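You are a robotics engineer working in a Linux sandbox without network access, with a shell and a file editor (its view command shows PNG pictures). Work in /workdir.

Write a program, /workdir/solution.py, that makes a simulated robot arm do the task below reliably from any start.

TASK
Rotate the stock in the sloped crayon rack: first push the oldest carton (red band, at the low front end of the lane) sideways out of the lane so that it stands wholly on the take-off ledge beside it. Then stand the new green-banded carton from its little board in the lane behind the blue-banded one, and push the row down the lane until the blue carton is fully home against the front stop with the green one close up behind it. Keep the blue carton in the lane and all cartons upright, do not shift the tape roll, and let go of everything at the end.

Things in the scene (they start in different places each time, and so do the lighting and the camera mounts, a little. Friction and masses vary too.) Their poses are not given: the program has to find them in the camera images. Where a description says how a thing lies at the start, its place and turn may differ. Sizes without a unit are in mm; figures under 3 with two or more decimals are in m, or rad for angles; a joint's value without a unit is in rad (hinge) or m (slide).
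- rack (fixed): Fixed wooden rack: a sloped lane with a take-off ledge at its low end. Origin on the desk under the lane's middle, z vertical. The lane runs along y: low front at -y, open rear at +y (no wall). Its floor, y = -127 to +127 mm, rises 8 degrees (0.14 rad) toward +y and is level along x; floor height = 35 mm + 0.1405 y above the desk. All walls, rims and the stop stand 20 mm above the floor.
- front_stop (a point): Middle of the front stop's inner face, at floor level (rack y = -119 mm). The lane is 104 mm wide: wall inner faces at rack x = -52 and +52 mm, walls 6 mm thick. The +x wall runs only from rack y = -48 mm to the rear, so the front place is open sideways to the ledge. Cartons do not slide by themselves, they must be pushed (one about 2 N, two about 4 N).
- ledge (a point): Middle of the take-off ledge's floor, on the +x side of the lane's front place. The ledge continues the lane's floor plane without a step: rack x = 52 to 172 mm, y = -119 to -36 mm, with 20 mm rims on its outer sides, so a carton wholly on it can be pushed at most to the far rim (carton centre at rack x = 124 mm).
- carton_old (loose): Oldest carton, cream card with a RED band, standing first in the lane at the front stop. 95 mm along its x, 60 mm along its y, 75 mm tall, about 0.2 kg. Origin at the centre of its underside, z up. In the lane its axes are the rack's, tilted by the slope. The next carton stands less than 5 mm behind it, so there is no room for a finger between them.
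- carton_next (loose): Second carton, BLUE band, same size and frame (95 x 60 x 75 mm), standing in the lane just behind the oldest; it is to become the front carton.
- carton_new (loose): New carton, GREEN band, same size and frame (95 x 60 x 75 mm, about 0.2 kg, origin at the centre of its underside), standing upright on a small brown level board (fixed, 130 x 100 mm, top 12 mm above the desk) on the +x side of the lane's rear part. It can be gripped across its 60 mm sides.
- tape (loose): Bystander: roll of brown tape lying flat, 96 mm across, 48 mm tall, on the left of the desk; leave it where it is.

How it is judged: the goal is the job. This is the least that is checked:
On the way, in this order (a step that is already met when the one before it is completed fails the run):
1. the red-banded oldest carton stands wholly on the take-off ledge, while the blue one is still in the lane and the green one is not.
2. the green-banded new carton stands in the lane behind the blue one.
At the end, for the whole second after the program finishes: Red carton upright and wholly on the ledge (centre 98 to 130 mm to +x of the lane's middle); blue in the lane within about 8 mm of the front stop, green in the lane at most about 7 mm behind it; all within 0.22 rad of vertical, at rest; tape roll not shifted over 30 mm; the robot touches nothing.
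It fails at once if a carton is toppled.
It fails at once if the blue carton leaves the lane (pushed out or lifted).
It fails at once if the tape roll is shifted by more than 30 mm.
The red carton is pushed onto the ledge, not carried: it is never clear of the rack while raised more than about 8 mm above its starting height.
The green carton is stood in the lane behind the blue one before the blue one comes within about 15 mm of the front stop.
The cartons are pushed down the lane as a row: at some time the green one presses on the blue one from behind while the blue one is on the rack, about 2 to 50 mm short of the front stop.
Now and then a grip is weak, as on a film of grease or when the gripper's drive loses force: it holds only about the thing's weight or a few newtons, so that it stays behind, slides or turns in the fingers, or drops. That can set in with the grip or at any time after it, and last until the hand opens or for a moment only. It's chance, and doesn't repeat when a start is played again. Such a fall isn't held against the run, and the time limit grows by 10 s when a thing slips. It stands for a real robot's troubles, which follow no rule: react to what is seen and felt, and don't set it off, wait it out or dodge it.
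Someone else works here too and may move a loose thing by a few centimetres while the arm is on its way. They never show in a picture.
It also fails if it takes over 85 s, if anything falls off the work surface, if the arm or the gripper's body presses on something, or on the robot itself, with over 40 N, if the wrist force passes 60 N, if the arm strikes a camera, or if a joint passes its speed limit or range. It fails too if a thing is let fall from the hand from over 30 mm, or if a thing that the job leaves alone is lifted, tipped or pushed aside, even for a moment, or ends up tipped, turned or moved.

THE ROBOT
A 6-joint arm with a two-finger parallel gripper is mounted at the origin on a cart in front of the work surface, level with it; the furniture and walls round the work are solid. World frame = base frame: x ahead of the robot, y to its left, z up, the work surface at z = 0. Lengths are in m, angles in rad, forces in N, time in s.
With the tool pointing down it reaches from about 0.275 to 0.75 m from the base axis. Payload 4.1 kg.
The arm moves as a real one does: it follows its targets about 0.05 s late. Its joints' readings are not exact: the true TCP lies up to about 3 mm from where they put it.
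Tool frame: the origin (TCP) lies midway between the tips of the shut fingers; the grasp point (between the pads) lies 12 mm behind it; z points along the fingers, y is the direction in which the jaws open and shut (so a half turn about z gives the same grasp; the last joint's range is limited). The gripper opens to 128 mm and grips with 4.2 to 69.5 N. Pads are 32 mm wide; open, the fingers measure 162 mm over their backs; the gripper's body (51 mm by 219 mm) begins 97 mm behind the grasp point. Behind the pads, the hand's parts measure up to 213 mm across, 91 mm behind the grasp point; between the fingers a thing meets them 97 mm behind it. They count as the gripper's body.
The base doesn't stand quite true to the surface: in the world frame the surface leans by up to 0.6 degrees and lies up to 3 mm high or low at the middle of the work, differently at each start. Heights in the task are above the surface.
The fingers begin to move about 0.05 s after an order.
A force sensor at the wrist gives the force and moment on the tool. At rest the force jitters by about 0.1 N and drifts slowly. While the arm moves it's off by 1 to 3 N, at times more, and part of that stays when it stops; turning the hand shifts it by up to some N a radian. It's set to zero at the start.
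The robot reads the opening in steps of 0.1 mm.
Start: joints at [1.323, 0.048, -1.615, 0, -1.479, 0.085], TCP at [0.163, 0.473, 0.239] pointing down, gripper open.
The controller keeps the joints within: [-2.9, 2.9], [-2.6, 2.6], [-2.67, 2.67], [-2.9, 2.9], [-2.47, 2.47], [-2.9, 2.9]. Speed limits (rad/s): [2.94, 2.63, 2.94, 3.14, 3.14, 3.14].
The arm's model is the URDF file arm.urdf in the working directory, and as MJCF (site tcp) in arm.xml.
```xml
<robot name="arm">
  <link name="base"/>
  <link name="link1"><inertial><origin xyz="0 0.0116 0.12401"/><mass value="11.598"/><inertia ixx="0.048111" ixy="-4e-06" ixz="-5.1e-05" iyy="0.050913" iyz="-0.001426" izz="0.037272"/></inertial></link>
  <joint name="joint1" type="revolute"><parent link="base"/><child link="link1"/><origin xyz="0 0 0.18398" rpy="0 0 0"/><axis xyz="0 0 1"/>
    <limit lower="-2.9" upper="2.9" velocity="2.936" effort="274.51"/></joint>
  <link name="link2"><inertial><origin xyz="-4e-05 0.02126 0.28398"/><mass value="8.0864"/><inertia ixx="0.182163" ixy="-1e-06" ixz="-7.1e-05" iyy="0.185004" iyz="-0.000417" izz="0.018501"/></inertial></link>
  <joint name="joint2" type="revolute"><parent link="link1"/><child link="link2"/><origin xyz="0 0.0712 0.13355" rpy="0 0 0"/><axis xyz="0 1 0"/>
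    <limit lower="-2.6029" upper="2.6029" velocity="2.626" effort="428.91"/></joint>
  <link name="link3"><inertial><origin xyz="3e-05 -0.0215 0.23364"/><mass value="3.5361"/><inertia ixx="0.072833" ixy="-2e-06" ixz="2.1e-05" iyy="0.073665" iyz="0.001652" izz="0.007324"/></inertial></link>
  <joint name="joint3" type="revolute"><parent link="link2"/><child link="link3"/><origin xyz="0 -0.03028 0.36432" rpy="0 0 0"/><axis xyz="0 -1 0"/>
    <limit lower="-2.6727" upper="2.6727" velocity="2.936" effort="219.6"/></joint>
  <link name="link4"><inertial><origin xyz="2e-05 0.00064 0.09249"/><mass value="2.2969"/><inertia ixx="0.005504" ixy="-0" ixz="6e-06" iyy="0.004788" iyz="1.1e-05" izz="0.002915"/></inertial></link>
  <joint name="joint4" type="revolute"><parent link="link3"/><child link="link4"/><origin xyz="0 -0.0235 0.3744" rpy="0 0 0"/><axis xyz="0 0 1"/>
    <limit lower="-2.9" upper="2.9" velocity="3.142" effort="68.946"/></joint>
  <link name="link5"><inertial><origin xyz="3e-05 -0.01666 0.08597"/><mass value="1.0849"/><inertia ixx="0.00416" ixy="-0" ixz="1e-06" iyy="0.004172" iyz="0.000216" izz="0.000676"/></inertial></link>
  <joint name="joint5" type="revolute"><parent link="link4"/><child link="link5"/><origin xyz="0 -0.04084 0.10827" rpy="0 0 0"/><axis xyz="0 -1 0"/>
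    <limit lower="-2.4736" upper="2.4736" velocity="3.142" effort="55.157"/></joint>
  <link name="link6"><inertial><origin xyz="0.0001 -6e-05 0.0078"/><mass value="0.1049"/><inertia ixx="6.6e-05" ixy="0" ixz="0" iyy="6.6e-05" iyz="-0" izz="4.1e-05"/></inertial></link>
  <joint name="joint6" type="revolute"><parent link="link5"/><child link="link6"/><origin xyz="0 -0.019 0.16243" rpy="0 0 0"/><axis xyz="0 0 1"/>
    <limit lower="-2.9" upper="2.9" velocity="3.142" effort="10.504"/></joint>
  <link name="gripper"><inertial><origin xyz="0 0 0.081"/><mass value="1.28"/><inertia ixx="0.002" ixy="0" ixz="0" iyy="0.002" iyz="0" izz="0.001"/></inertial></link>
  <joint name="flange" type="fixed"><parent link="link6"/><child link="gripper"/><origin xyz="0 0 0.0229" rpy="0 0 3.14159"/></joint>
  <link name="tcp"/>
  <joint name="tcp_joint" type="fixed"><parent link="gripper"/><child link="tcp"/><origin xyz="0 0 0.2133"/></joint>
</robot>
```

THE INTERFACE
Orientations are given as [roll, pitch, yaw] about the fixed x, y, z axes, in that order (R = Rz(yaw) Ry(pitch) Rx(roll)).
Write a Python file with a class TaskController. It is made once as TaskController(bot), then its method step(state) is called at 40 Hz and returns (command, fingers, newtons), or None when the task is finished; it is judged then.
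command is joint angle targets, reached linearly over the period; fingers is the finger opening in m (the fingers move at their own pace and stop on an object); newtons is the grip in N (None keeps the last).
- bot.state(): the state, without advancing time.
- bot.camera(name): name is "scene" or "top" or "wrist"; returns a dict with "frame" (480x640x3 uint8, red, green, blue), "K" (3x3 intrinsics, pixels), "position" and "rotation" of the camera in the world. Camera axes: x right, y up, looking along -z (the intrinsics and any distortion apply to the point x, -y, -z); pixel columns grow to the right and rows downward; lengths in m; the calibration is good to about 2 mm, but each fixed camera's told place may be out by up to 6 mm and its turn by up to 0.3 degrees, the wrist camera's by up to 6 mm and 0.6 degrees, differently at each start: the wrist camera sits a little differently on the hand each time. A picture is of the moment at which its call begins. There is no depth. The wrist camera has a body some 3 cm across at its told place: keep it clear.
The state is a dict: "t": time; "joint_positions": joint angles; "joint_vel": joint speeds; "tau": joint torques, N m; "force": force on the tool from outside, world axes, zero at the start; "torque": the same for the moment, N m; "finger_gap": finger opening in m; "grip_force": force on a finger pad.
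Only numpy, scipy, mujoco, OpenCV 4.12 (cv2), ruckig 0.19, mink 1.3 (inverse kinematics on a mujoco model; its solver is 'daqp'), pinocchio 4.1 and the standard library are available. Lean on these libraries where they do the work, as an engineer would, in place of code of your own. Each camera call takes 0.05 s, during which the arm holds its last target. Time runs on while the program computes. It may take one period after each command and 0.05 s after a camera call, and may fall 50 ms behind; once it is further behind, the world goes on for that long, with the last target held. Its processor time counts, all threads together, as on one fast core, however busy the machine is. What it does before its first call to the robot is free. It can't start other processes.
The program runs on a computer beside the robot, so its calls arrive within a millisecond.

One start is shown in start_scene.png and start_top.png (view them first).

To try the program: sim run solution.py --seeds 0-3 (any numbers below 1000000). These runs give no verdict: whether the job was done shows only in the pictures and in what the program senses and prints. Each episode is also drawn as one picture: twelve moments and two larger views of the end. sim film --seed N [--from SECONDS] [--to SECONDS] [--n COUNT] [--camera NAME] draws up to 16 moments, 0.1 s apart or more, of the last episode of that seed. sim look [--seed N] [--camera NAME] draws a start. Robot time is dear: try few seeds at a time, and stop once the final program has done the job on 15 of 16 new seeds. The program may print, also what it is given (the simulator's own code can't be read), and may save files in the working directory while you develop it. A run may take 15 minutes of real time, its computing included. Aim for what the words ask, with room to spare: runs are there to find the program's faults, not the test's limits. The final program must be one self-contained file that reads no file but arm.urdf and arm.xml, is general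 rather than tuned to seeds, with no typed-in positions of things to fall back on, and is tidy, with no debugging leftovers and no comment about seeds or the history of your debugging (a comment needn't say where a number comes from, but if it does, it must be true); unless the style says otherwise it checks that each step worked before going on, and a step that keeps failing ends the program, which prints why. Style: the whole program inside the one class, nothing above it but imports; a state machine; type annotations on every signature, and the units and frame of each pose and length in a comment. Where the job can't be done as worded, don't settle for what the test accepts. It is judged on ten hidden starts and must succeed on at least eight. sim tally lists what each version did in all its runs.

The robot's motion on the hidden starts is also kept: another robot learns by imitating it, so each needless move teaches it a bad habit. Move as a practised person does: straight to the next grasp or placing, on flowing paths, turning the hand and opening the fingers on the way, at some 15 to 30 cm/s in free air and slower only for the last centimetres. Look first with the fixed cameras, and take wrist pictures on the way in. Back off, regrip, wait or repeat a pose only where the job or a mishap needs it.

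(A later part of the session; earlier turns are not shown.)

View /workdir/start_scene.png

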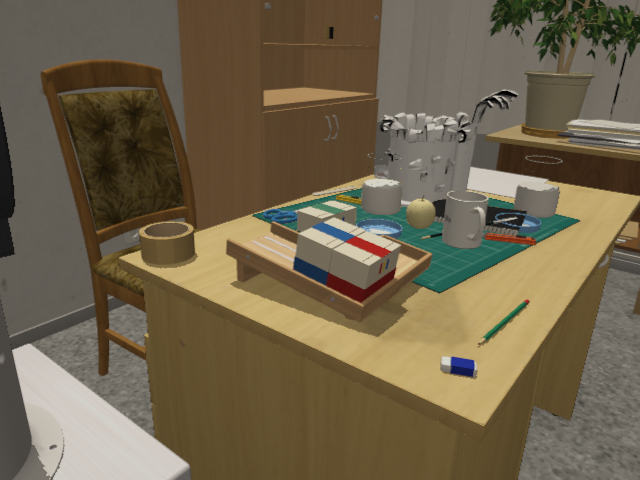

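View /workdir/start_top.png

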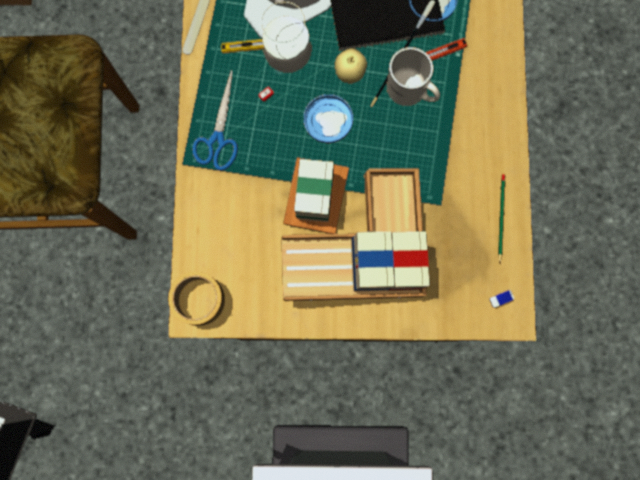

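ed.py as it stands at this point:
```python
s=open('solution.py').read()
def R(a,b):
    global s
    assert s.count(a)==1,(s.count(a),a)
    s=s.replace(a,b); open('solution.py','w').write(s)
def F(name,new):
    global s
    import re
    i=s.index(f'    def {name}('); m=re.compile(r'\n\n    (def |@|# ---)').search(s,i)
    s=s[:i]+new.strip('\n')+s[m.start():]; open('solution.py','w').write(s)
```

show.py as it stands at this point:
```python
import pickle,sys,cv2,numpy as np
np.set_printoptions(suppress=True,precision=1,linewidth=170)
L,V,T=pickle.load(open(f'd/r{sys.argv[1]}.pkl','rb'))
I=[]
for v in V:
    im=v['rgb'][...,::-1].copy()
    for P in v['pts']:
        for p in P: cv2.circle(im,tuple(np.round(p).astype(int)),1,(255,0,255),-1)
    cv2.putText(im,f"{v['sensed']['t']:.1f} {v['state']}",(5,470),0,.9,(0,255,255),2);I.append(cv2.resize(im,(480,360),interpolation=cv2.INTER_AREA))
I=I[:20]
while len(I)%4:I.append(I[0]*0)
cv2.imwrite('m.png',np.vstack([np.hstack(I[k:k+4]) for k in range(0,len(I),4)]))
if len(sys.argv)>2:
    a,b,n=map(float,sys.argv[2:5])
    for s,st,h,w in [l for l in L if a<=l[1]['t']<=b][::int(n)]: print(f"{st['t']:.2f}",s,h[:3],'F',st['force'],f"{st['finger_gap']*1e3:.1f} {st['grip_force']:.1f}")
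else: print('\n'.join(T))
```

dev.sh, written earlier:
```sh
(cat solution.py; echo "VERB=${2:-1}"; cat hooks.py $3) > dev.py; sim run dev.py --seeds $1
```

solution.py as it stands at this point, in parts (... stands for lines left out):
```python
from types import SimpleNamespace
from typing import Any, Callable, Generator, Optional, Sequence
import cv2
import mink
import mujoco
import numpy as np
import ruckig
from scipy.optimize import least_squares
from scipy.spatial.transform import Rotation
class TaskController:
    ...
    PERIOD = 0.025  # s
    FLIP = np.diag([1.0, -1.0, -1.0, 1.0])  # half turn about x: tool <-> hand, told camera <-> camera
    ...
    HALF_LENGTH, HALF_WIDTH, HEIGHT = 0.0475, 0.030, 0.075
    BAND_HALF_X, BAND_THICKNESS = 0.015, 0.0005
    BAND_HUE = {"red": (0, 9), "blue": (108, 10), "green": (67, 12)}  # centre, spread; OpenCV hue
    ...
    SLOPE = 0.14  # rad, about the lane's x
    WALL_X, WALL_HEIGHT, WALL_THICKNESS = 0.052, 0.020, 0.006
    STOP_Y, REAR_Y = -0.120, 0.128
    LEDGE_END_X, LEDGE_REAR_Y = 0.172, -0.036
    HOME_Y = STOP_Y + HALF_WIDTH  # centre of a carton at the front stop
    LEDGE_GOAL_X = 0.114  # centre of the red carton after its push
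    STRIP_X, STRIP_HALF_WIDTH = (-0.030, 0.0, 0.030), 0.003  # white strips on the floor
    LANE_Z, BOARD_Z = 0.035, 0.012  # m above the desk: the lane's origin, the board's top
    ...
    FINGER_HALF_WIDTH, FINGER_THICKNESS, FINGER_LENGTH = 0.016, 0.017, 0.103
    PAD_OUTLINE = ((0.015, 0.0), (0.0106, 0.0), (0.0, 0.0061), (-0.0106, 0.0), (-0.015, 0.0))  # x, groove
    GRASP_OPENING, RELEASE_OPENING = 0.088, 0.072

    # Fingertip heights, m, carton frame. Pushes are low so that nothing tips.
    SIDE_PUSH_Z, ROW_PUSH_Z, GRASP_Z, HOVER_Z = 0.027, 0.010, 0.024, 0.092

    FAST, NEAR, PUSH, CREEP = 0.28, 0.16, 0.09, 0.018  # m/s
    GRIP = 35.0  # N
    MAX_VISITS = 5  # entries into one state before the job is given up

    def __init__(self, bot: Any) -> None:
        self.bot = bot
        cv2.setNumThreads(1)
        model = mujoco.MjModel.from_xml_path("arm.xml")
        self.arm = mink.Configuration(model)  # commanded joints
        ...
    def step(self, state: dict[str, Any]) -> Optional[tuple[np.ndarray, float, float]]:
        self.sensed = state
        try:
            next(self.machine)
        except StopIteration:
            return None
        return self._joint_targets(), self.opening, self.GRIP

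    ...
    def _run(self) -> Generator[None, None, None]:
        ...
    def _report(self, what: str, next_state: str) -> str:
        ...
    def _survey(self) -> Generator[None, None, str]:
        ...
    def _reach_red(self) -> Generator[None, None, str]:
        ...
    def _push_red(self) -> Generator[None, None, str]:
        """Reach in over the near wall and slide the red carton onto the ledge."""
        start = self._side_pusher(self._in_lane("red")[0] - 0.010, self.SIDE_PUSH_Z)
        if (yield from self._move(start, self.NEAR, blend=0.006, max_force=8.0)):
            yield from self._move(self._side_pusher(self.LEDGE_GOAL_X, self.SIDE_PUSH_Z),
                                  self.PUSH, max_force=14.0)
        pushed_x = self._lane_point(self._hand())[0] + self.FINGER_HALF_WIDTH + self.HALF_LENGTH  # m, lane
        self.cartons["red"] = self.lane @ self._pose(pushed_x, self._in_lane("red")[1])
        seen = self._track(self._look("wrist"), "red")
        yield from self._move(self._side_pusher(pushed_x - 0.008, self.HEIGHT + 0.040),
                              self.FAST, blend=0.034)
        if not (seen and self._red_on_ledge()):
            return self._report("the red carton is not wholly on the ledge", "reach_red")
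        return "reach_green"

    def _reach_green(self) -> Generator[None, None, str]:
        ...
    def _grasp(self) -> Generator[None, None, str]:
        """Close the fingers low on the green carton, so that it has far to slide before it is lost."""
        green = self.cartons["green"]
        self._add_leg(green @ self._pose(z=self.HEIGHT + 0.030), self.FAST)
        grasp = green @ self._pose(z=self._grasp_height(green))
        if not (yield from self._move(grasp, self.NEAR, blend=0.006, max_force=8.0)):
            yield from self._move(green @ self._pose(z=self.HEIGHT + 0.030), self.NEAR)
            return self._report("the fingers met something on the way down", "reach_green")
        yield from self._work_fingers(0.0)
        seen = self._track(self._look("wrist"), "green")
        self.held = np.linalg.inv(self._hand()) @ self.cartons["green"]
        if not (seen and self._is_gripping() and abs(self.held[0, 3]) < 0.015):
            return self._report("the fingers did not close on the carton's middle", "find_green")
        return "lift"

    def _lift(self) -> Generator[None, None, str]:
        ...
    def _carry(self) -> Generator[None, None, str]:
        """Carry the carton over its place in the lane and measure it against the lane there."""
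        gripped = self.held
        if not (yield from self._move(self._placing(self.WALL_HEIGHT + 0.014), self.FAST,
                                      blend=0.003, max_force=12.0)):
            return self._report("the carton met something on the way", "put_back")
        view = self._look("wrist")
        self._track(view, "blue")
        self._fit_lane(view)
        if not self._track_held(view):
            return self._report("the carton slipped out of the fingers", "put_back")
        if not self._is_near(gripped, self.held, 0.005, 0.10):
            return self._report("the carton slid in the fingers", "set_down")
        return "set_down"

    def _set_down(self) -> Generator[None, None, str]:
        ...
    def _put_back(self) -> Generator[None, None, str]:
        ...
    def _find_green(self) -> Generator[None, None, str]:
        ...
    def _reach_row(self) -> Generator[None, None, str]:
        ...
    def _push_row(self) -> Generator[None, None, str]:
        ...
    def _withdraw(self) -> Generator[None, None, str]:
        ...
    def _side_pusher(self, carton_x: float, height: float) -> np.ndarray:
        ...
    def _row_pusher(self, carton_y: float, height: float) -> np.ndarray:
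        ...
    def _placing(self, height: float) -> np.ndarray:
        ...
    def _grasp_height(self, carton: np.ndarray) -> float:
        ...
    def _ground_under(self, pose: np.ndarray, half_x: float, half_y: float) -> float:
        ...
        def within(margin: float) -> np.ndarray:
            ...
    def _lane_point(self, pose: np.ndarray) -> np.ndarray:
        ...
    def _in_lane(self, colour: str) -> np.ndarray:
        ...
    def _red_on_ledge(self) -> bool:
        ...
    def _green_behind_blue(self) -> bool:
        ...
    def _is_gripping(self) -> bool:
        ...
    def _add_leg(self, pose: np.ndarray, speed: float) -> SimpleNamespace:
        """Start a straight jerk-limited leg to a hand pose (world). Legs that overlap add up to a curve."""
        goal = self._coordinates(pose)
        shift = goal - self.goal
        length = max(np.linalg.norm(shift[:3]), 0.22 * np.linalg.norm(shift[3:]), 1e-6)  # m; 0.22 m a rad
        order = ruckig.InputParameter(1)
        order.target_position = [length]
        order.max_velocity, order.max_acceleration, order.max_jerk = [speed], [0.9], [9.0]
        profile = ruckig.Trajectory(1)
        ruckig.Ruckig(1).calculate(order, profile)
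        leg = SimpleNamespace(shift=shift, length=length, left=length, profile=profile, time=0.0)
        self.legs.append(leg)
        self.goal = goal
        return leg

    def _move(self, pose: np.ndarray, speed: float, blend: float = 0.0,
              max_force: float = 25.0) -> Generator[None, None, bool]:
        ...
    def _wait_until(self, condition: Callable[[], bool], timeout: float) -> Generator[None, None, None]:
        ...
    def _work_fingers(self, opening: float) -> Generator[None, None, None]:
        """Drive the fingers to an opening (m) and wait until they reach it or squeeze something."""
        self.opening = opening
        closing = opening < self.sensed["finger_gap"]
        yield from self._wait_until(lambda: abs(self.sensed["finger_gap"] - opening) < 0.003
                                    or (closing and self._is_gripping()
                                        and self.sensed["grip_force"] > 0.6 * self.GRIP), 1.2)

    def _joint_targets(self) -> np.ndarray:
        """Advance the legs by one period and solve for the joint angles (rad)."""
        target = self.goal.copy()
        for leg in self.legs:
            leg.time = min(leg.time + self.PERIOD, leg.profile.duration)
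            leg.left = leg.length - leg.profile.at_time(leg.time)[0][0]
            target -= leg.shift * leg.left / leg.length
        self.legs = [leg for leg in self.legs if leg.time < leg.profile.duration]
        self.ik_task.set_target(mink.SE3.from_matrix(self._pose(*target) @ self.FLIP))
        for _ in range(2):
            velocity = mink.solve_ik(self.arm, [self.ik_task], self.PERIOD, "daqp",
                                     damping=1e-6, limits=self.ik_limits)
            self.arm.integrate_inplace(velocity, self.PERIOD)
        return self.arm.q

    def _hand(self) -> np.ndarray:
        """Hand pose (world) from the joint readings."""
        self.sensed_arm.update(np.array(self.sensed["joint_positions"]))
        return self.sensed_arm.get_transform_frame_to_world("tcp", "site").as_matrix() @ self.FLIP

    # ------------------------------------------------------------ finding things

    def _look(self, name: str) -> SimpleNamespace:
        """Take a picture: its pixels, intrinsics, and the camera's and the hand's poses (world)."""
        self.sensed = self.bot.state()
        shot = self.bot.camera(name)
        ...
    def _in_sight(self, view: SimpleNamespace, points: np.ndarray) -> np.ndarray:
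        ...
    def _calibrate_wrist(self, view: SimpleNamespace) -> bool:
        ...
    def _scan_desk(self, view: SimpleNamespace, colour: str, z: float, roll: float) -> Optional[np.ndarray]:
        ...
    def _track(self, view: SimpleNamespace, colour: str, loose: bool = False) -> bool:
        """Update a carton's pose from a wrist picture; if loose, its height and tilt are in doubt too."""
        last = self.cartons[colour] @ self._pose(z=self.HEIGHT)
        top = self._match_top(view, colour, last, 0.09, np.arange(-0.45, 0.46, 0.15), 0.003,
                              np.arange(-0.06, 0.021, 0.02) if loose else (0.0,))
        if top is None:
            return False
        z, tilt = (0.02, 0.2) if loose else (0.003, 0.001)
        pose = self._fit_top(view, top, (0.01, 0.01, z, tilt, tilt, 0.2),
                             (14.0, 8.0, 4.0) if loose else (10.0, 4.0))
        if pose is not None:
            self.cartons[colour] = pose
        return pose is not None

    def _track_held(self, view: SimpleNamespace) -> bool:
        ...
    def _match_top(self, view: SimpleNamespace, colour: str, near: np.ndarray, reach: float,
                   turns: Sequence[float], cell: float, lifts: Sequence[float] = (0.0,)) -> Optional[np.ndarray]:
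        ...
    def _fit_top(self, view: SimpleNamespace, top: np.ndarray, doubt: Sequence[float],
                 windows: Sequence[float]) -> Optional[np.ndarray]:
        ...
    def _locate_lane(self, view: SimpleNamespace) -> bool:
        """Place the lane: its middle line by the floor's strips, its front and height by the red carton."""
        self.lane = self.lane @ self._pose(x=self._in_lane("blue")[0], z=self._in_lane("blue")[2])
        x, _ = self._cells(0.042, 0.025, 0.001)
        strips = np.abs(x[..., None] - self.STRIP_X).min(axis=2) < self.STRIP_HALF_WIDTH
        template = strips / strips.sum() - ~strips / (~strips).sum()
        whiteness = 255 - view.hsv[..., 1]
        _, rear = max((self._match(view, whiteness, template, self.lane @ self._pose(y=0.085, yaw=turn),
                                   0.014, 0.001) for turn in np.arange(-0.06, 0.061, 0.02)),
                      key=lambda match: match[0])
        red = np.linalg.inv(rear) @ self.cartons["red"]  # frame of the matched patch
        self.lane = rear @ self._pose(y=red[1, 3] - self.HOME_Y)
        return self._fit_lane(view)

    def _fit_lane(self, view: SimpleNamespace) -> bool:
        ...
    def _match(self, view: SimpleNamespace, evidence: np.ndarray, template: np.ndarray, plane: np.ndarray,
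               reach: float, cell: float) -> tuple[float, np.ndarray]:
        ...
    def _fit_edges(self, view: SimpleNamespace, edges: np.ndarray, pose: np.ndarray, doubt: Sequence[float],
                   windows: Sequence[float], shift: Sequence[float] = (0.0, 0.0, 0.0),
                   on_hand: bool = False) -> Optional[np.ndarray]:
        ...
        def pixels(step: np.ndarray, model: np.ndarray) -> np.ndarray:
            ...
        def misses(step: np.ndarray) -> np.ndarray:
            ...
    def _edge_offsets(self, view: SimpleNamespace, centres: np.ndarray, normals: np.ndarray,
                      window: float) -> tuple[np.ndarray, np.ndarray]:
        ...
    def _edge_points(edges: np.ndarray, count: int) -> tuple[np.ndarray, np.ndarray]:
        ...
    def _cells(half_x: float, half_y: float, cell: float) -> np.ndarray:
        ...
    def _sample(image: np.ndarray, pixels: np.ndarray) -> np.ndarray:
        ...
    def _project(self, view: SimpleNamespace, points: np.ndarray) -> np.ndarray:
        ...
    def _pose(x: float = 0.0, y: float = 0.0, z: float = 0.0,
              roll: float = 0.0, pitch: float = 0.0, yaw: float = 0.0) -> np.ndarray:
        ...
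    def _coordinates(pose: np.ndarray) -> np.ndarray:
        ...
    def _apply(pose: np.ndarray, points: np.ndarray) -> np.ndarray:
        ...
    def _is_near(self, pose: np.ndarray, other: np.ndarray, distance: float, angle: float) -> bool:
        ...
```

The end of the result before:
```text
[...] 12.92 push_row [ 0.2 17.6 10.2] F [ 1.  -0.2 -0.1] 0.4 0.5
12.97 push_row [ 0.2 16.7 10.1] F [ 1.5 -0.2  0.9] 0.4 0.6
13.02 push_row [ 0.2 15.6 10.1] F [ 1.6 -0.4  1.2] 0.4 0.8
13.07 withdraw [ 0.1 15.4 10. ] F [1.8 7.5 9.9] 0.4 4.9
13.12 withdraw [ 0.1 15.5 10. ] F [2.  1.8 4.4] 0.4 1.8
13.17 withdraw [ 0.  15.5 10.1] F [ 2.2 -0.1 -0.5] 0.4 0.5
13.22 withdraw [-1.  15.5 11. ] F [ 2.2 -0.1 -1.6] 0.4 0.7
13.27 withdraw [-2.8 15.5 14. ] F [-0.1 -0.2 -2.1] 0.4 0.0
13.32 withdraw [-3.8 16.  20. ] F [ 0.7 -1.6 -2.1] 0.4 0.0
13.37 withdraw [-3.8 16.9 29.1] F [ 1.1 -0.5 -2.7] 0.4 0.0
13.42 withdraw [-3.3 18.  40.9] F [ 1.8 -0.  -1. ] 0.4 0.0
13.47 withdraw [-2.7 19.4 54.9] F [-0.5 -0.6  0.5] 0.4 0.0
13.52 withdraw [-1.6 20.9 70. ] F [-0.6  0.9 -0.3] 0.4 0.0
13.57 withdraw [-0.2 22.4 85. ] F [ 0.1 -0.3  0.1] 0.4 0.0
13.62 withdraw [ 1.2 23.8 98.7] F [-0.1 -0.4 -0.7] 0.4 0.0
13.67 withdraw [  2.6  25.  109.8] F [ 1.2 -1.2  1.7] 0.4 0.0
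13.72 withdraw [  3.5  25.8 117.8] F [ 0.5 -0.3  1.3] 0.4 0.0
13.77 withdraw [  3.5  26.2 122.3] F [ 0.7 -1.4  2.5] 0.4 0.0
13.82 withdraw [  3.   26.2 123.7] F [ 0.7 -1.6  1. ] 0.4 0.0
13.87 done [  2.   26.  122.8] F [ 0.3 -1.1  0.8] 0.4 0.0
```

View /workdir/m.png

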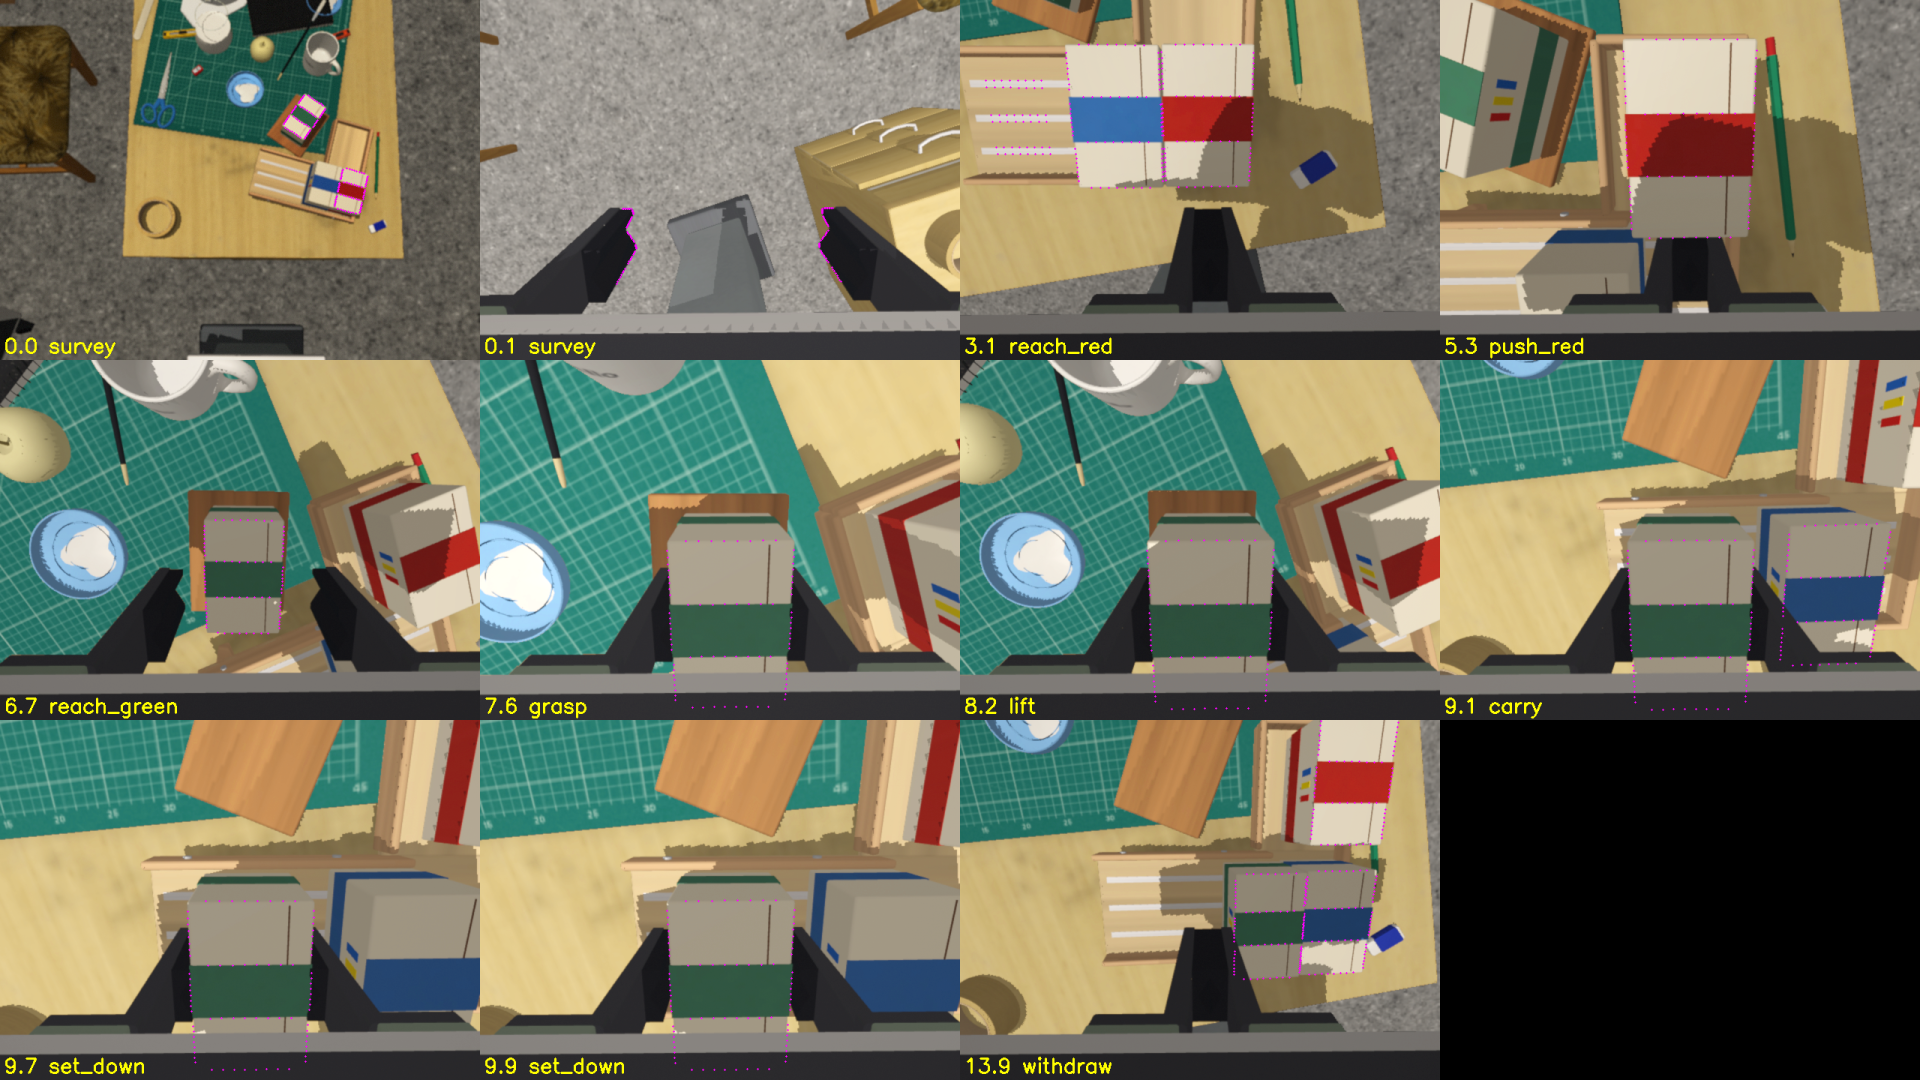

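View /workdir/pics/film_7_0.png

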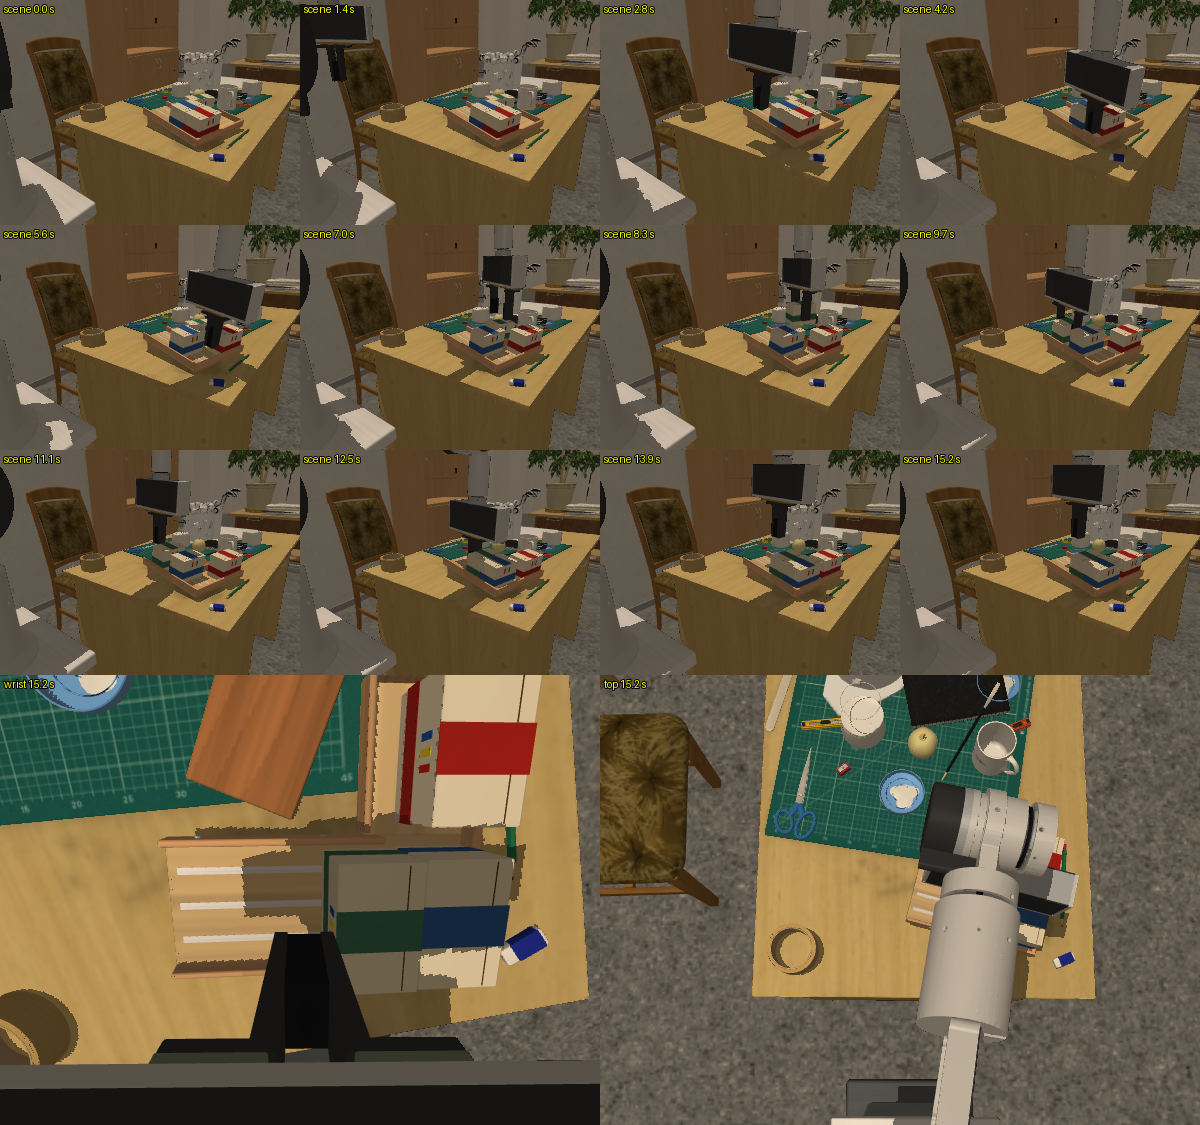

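```bash
cd /workdir; python3 - <<'E'
from ed import *
F('_joint_targets','''
    def _joint_targets(self) -> np.ndarray:
        """Advance the legs by one period and solve for the joint angles (rad)."""
        target, acceleration = self.goal.copy(), np.zeros(6)  # world xyz and rpy, and the same per s^2
        for leg in self.legs:
            leg.time = min(leg.time + self.PERIOD, leg.profile.duration)
            done, _, rate = np.ravel(leg.profile.at_time(leg.time))
            leg.left = leg.length - done
            target -= leg.shift * leg.left / leg.length
            acceleration += leg.shift * rate / leg.length
        self.legs = [leg for leg in self.legs if leg.time < leg.profile.duration]
        for _ in range(2):
            self.arm.update(self.arm.q + self._joint_step(target))
        joint_acceleration = self._joint_step(target + acceleration * self.PERIOD ** 2) / self.PERIOD ** 2
        return self.arm.q + self.INERTIA_LEAD * joint_acceleration

    def _joint_step(self, target: np.ndarray) -> np.ndarray:
        """Joint change (rad) toward a hand pose given as world xyz (m) and rpy (rad)."""
        self.ik_task.set_target(mink.SE3.from_matrix(self._pose(*target) @ self.FLIP))
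        return mink.solve_ik(self.arm, [self.ik_task], 1.0, "daqp", damping=1e-6, limits=self.ik_limits)
''')
R("""    GRIP = 35.0  # N
""","""    ACCELERATION, JERK = 0.7, 5.0  # m/s^2, m/s^3
    INERTIA_LEAD = np.array([0.0023, 0.0044, 0.0028, 0.0, 0.0, 0.0])  # s^2; cancels the joints' overshoot
    GRIP = 20.0  # N
""")
R("order.max_velocity, order.max_acceleration, order.max_jerk = [speed], [0.9], [9.0]","order.max_velocity, order.max_acceleration, order.max_jerk = [speed], [self.ACCELERATION], [self.JERK]")
R("0.09, 0.018","0.09, 0.014")
R("        self._fit_lane(view)\n        if not","        if not")
R("(0.003, 0.001)\n","(0.003, 1e-4)\n")
R("self.NEAR, blend=0.006, max_force=8.0)):\n            yield from self._move(green @","self.NEAR, blend=0.002, max_force=8.0)):\n            yield from self._move(green @")
E
cat >> hooks.py <<'E'
    def _report(s,w,n):
        if n in('done','failed'):
            l=s.lane; Base._fit_lane(s,s.lastv); d=s._coordinates(np.linalg.inv(l)@s.lane@s._pose(y=.06))*1e3; s.lane=l
            pk={}
            for a in s.L: pk[a[0]]=max(pk.get(a[0],0),round(np.linalg.norm(a[1]['force'])))
            print('lane dx',d[[0,5]],*[f'{k}{s._in_lane(k)*1e3}' for k in s.cartons],{k:v for k,v in pk.items() if v>6})
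        return super()._report(w,n)
E
sed -i 's/v.pts=\[\];/v.pts=[]; s.lastv=v;/' hooks.py
sh dev.sh 0-3;  python3 show.py 32457 6.5 13 3
```

```text
seed 0: ran (16.59 s, 0.09 s of it while the program computed)
  peaks (forces smoothed over 0.04 s; joint_speed as a share of its limit): {'wrist_N': 7.79, 'joint_speed': 0.35}
  printed:
    lane dx [-1.1  3.4] red[114.5 -92.3  -1.7] green[ -1.8 -31.3  -1.4] blue[ -0.3 -92.   -1.3] {'grasp': 8, 'withdraw': 11}
    15.2 s, withdraw: the stock is rotated -> done
    log 32457
    0.17 survey fix True [-3.4 -3.5  2.3  7.8  7.8  5.6] green [ 147.4   38.9  -28.7 -130.8  -50.  -362.7]
    3.27 reach_red red True 0.9 [ -3.5 -88.5  -0.1  -0.    0.    2. ]
    3.27 reach_red blue True 0.89 [ -4.  -26.6   0.3  -0.    0.    2.5]
    3.27 reach_red lane True [ 544.4 -113.5   35.5  140.    -0.1 -243.4]
    5.57 push_red red True 0.89 [114.  -90.7   0.1   0.    0.   -0.1]
    7.17 reach_green green True 0.89 [ 147.8   39.9  -28.4 -131.   -49.6 -360.9]
    8.22 grasp green True 0.88 [ 147.6   39.6  -27.4 -131.   -49.4 -359.5]
    8.89 lift held True 0.93 [  0.2 -22.5  -0.6] [ 148.7   48.3   33.2 -129.5  -52.1 -359.2]
    9.87 carry blue True 0.83 [ -0.2 -29.    0.1   0.    0.    1.6]
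    9.87 carry held True 0.93 [  0.2 -22.5  -0.6] [  3.4  60.9  33.9  -5.8   0.8 -14. ]
    10.59 set_down held True 0.93 [  0.2 -22.5  -0.6] [-0.8 59.7  1.4 -0.4  2.5 -0.3]
    10.79 set_down green True 0.87 [-1.6 59.7  1.6  2.  16.2  0.3]
    15.24 withdraw green True 0.88 [ -1.8 -31.3  -1.4   2.1  16.2   8.1]
    15.24 withdraw blue True 0.89 [ -0.3 -92.   -1.3   0.    0.    0.1]
    15.24 withdraw red True 0.89 [114.5 -92.3  -1.7   0.    0.   -1.6]
seed 1: ran (30.12 s, 0.1 s of it while the program computed)
  peaks (forces smoothed over 0.04 s; joint_speed as a share of its limit): {'wrist_N': 2.09, 'joint_speed': 0.28}
  printed:
    6.8 s, reach_green: the green carton is not where it was -> find_green
    11.3 s, reach_green: the green carton is not where it was -> find_green
    15.8 s, reach_green: the green carton is not where it was -> find_green
    20.2 s, reach_green: the green carton is not where it was -> find_green
    24.6 s, reach_green: the green carton is not where it was -> find_green
    lane dx [-0. -0.] red[114.  -90.8  -0.4] green[139.6  76.4 -33.2] blue[ -0.9 -28.3  -0. ] {}
    28.4 s, reach_green: still failing after 5 tries -> failed
    log 33522
    0.12 survey fix True [ 3.2 -1.4  1.4 13.4  2.8  3.9] green [ 146.2   69.6  -33.  -137.1   28.3  202. ]
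    2.83 reach_red red True 0.89 [  4.5 -96.3  -0.3  -0.   -0.   -5. ]
    2.83 reach_red blue True 0.9 [  5.3 -34.6   0.2  -0.   -0.   -3.5]
    2.83 reach_red lane True [502.7  37.8  34.3 140.    0.5 223.3]
    5.15 push_red red True 0.9 [114.  -90.8  -0.4  -0.    0.   -2.6]
    6.85 reach_green green False 0.62 [ 139.6   76.4  -33.2 -137.1   28.3  205.4]
    6.90 find_green green True 0.73 [ 108.5   63.9  -90.5 -130.1  143.6  193.6]
    7.62 find_green green False 0.54 [ 108.5   63.9  -90.5 -130.1  143.6  193.6]
    11.28 reach_green green False 0.57 [ 139.6   76.4  -33.2 -137.1   28.3  205.4]
    11.32 find_green green True 0.72 [ 107.5   63.8  -92.4 -120.   148.2  192.7]
    12.05 find_green green False 0.54 [ 107.5   63.8  -92.4 -120.   148.2  192.7]
    15.75 reach_green green False 0.57 [ 139.6   76.4  -33.2 -137.1   28.3  205.3]
    15.80 find_green green True 0.71 [ 107.9   64.1  -92.2 -116.7  143.8  193.5]
    16.52 find_green green False 0.54 [ 107.9   64.1  -92.2 -116.7  143.8  193.5]
    20.18 reach_green green False 0.57 [ 139.6   76.4  -33.2 -137.1   28.3  205.3]
    20.23 find_green green True 0.71 [ 107.6   64.8  -92.3 -107.5  146.2  193.1]
    20.95 find_green green False 0.54 [ 107.6   64.8  -92.3 -107.5  146.2  193.1]
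    24.60 reach_green green False 0.58 [ 139.6   76.4  -33.2 -137.1   28.2  205.2]
    24.65 find_green green True 0.7 [ 107.7   64.5  -92.4 -111.   144.2  193.2]
    25.38 find_green green False 0.54 [ 107.7   64.5  -92.4 -111.   144.2  193.2]
seed 2: ran (16.24 s, 0.09 s of it while the program computed)
  peaks (forces smoothed over 0.04 s; joint_speed as a share of its limit): {'wrist_N': 13.9, 'joint_speed': 0.31}
  printed:
    lane dx [-2.   3.8] red[113.9 -92.   -1.8] green[ -4.  -30.6  -2.9] blue[ -5.9 -92.4  -2.8] {'set_down': 14, 'withdraw': 7}
    14.9 s, withdraw: the stock is rotated -> done
    log 30798
    0.17 survey fix True [ 0.1 -4.7 -0.4  3.7 -8.2 -3.7] green [ 144.1   54.8  -31.  -138.    23.8  170. ]
    2.94 reach_red red True 0.9 [ -3.  -90.9  -3.5  -0.    0.   -4.4]
    2.94 reach_red blue True 0.89 [ -6.  -29.   -3.2   0.   -0.   -2.8]
    2.94 reach_red lane True [ 499.1  -29.3   31.7  140.     0.4 -206.7]
    5.27 push_red red True 0.89 [113.9 -90.7   0.5   0.    0.    0.2]
    6.92 reach_green green True 0.9 [ 140.9   55.9  -29.9 -138.1   23.2  168.4]
    7.97 grasp green True 0.87 [ 141.    55.2  -28.6 -138.    23.9  172.8]
    8.64 lift held True 0.92 [  0.3 -22.4  -0.7] [ 142.    64.1   32.2 -137.7   21.   173.2]
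    9.59 carry blue True 0.79 [ -5.6 -29.3  -0.5   0.    0.    1.8]
    9.59 carry held True 0.92 [  0.3 -22.4  -0.7] [ 3.5 61.  33.3 -6.8  4.8  8.5]
    10.27 set_down held True 0.92 [  0.3 -22.4  -0.7] [-1.  59.2  1.8 -0.8  3.1 -0.6]
    10.47 set_down green True 0.86 [-3.1 60.   2.5  9.2 32.6 -2.4]
    14.89 withdraw green True 0.89 [ -4.  -30.6  -2.9   8.7  32.8 -16.7]
    14.89 withdraw blue True 0.9 [ -5.9 -92.4  -2.8   0.    0.   -5.1]
    14.89 withdraw red True 0.88 [113.9 -92.   -1.8   0.    0.   -2.7]
seed 3: stopped at 13.53 s: the force at the wrist passed 60 N (13.53 s, 0.13 s of it while the program computed)
  peaks (forces smoothed over 0.04 s; joint_speed as a share of its limit): {'wrist_N': 67.36, 'joint_speed': 0.31}
  printed:
    10.4 s, set_down: the carton caught on a wall -> lift
    10.8 s, lift: the carton slid in the fingers -> put_back
seed 0 drawn, picture: /workdir/pics/film_11_0.png
seed 1 drawn, picture: /workdir/pics/film_11_1.png
seed 2 drawn, picture: /workdir/pics/film_11_2.png
seed 3 drawn, picture: /workdir/pics/film_11_3.png
4 run
6.52 reach_green [ 60.5 -69.1 111.6] F [-2.1 -3.5 -0.5] 65.4 0.0
6.59 reach_green [ 70.1 -56.1 107.9] F [-0.5 -2.8 -1. ] 80.8 0.0
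6.67 reach_green [ 81.1 -41.1 103.4] F [ 2.1 -2.  -0.3] 86.6 0.0
6.74 reach_green [ 93.5 -24.6  98.8] F [ 0.4 -2.   0.8] 87.8 0.0
6.82 reach_green [106.1  -7.5  94.2] F [ 1.4 -2.1 -0.4] 87.9 0.0
6.89 reach_green [118.3   8.5  89.7] F [ 1.1 -1.7  1.9] 88.1 0.0
6.97 reach_green [129.1  22.9  85.9] F [ 1.3 -1.1  0.4] 88.1 0.0
7.04 reach_green [138.5  35.   82.5] F [ 1.3 -1.7  0.9] 88.1 0.0
7.12 reach_green [145.8  44.   79.3] F [1.1 0.  0.8] 88.1 0.0
7.24 grasp [151.8  51.   75.8] F [ 2.5 -0.4 -0.9] 88.1 0.0
7.32 grasp [150.4  50.8  75.3] F [ 0.8 -1.9  0.1] 88.1 0.0
7.39 grasp [148.8  51.2  73.9] F [ 0.1 -1.3  1.9] 88.1 0.0
7.47 grasp [149.   51.7  69.2] F [ 0.6 -0.8  1.1] 88.1 0.0
7.54 grasp [148.3  51.3  61. ] F [ 1.1 -0.9  0.2] 88.1 0.0
7.62 grasp [147.3  50.3  50.7] F [ 0.4 -1.4 -0.2] 88.1 0.0
7.69 grasp [146.9  48.8  38.7] F [-0.5 -1.1  1. ] 88.1 0.0
7.77 grasp [147.1  47.   25.5] F [-0.  -0.9  0.1] 88.1 0.0
7.84 grasp [147.3  45.3  12.9] F [ 1.3 -1.2 -0.2] 88.1 0.0
7.92 grasp [147.5  44.    3.1] F [0.6 0.2 0.1] 88.1 0.0
7.99 grasp [147.4  43.2  -3. ] F [-0.2 -2.1 -0.9] 88.1 0.0
8.07 grasp [147.2  42.9  -5.4] F [ 0.6 -1.1 -0.5] 83.4 0.0
8.14 grasp [147.3  42.9  -5.5] F [ 0.8 -1.4  0.1] 70.0 0.0
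8.22 lift [147.5  43.1  -5.1] F [ 0.4 -2.7 -2.3] 59.9 20.0
8.34 lift [148.   43.3  -4.1] F [ 0.3 -1.9 -2. ] 59.9 20.0
8.42 lift [148.8  43.6  -2.5] F [ 0.6 -1.7 -2.7] 59.9 20.0
8.49 lift [148.7  44.2   1.4] F [ 0.6 -1.3 -2.8] 59.9 20.0
8.57 lift [148.1  45.1   8.4] F [ 1.4 -2.  -4.4] 59.9 20.0
8.64 lift [147.6  46.4  18.3] F [ 0.6 -3.4 -3.5] 59.9 20.0
8.72 lift [147.7  48.1  30.4] F [ 1.  -2.  -1.2] 59.9 20.0
8.79 lift [148.2  50.   42.9] F [ 2.  -1.4 -1.9] 59.9 20.0
8.87 lift [148.4  51.4  52.9] F [ 0.  -1.5 -2.4] 59.9 20.0
8.99 carry [149.   52.4  59.7] F [ 1.5 -2.2 -1.6] 59.9 20.0
9.07 carry [146.3  52.2  59.8] F [ 0.3 -2.3 -2.5] 59.9 20.0
9.14 carry [142.4  52.6  60.4] F [ 1.9 -1.8 -1.6] 59.9 20.0
9.22 carry [136.8  53.5  60.2] F [ 1.6 -2.8 -3. ] 59.9 20.0
9.29 carry [126.8  54.2  59.3] F [ 2.8 -2.  -3.2] 59.9 20.0
9.37 carry [112.1  54.9  58.1] F [ 1.6 -1.6 -2.3] 59.9 20.0
9.44 carry [93.9 55.9 57.2] F [ 1.3 -0.7 -0.3] 59.9 20.0
9.52 carry [73.7 57.3 56.3] F [-0.1 -0.8 -3. ] 59.9 20.0
9.59 carry [53.  58.5 55.7] F [ 2.8 -2.  -1.2] 59.9 20.0
9.67 carry [34.3 59.6 55.5] F [ 0.8 -2.  -1. ] 59.9 20.0
9.74 carry [19.  60.4 55.8] F [-0.1 -1.2 -2.5] 59.9 20.0
9.82 carry [ 8.1 61.  56.3] F [ 0.2 -0.9 -2.9] 59.9 20.0
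9.94 set_down [-0.  61.5 56.6] F [-0.6 -0.8 -2.3] 59.9 20.0
10.02 set_down [ 0.7 61.4 56. ] F [ 0.7 -0.9 -2.4] 59.9 20.0
10.09 set_down [ 0.3 61.1 53.4] F [ 1.3 -0.9 -1.5] 59.9 20.0
10.17 set_down [ 0.1 60.4 49. ] F [ 0.3 -0.2 -2.2] 59.9 20.0
10.24 set_down [ 0.5 59.9 43.2] F [-0.3 -0.3 -1.3] 59.9 20.0
10.32 set_down [ 0.2 59.7 36.3] F [ 0.7 -1.9 -2.5] 59.9 20.0
10.39 set_down [-0.2 59.7 30.2] F [ 0.8 -0.7 -3.5] 59.9 20.0
10.47 set_down [-0.5 59.9 26.5] F [ 1.6 -0.6 -2.7] 59.9 20.0
10.54 set_down [-1.1 60.  24.3] F [ 1.  -1.3 -2.5] 59.9 20.0
10.67 set_down [-0.5 60.1 23.9] F [ 0.6 -1.7  0.5] 59.9 20.0
10.74 set_down [-0.5 60.1 23.9] F [ 1.  -1.4  0.4] 64.5 0.0
10.87 reach_row [-0.5 60.1 23.9] F [ 0.9 -1.2  0.3] 71.5 0.0
10.94 reach_row [-0.5 60.2 24.3] F [ 1.  -1.4 -0.5] 71.8 0.0
11.02 reach_row [-0.3 60.6 26.5] F [ 1.3 -1.4 -0.5] 72.0 0.0
11.09 reach_row [-0.5 61.  31.5] F [ 1.1 -2.1 -1.3] 72.0 0.0
11.17 reach_row [-0.9 61.2 40.2] F [-0.5 -0.2 -1.5] 72.0 0.0
11.24 reach_row [-1.1 60.8 52.1] F [ 0.6 -0.4 -0.6] 72.0 0.0
11.32 reach_row [-0.9 60.7 65.6] F [-0.  -2.2  0.2] 72.0 0.0
11.39 reach_row [-0.6 60.8 78.6] F [ 0.7 -1.7  0.1] 72.0 0.0
11.47 reach_row [-0.1 61.4 88.8] F [ 0.6 -1.8 -0.6] 67.3 0.0
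11.54 reach_row [ 0.3 63.2 94.9] F [ 0.8 -2.7  0. ] 54.1 0.0
11.62 reach_row [ 0.4 67.6 96.5] F [ 0.1 -3.   0.6] 38.7 0.0
11.69 reach_row [-0.  75.3 95.8] F [ 0.4 -3.4  1.2] 22.9 0.0
11.77 reach_row [-0.6 85.6 94.3] F [ 0.4 -2.4  0.1] 7.4 0.0
11.84 reach_row [-1.  96.6 93.1] F [ 0.3 -1.8  0.2] 1.5 0.0
11.92 reach_row [ -1.  106.1  92.2] F [ 2.2 -0.8  1.2] 0.4 0.0
11.99 reach_row [ -1.4 112.5  90.3] F [ 1.  -0.4  0.6] 0.4 0.0
12.07 reach_row [ -1.2 115.4  86.1] F [ 1.2 -0.6  0.7] 0.4 0.0
12.14 reach_row [ -0.1 115.7  78.9] F [ 1.7 -1.2  0.4] 0.4 0.0
12.22 reach_row [  0.4 114.4  68.9] F [ 1.1 -2.1  1.3] 0.4 0.0
12.29 reach_row [  0.  113.2  57. ] F [ 1.  -0.8 -0.3] 0.4 0.0
12.37 reach_row [ -0.8 112.4  44.3] F [ 0.7 -0.4 -1.1] 0.4 0.0
12.44 reach_row [ -0.9 112.2  32.1] F [-0.5 -0.5  0.4] 0.4 0.0
12.52 reach_row [ -0.6 112.6  21.8] F [ 0.4  0.2 -1. ] 0.4 0.0
12.59 push_row [ -0.2 113.2  14.7] F [ 0.8 -0.2 -0.7] 0.4 0.0
12.67 push_row [ -0.2 112.9  10.7] F [ 0.5 -0.9 -0.8] 0.4 0.0
12.74 push_row [ -0.5 110.9   9.4] F [ 0.7 -0.6  0.4] 0.4 0.0
12.82 push_row [ -0.3 106.5   9.4] F [ 0.5 -0.8 -0.4] 0.4 0.0
12.89 push_row [  0.3 100.3  10.1] F [ 0.6 -0.8 -0.4] 0.4 0.2
12.97 push_row [ 0.6 92.8 10.8] F [ 1.7 -1.   0.9] 0.4 0.2
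```

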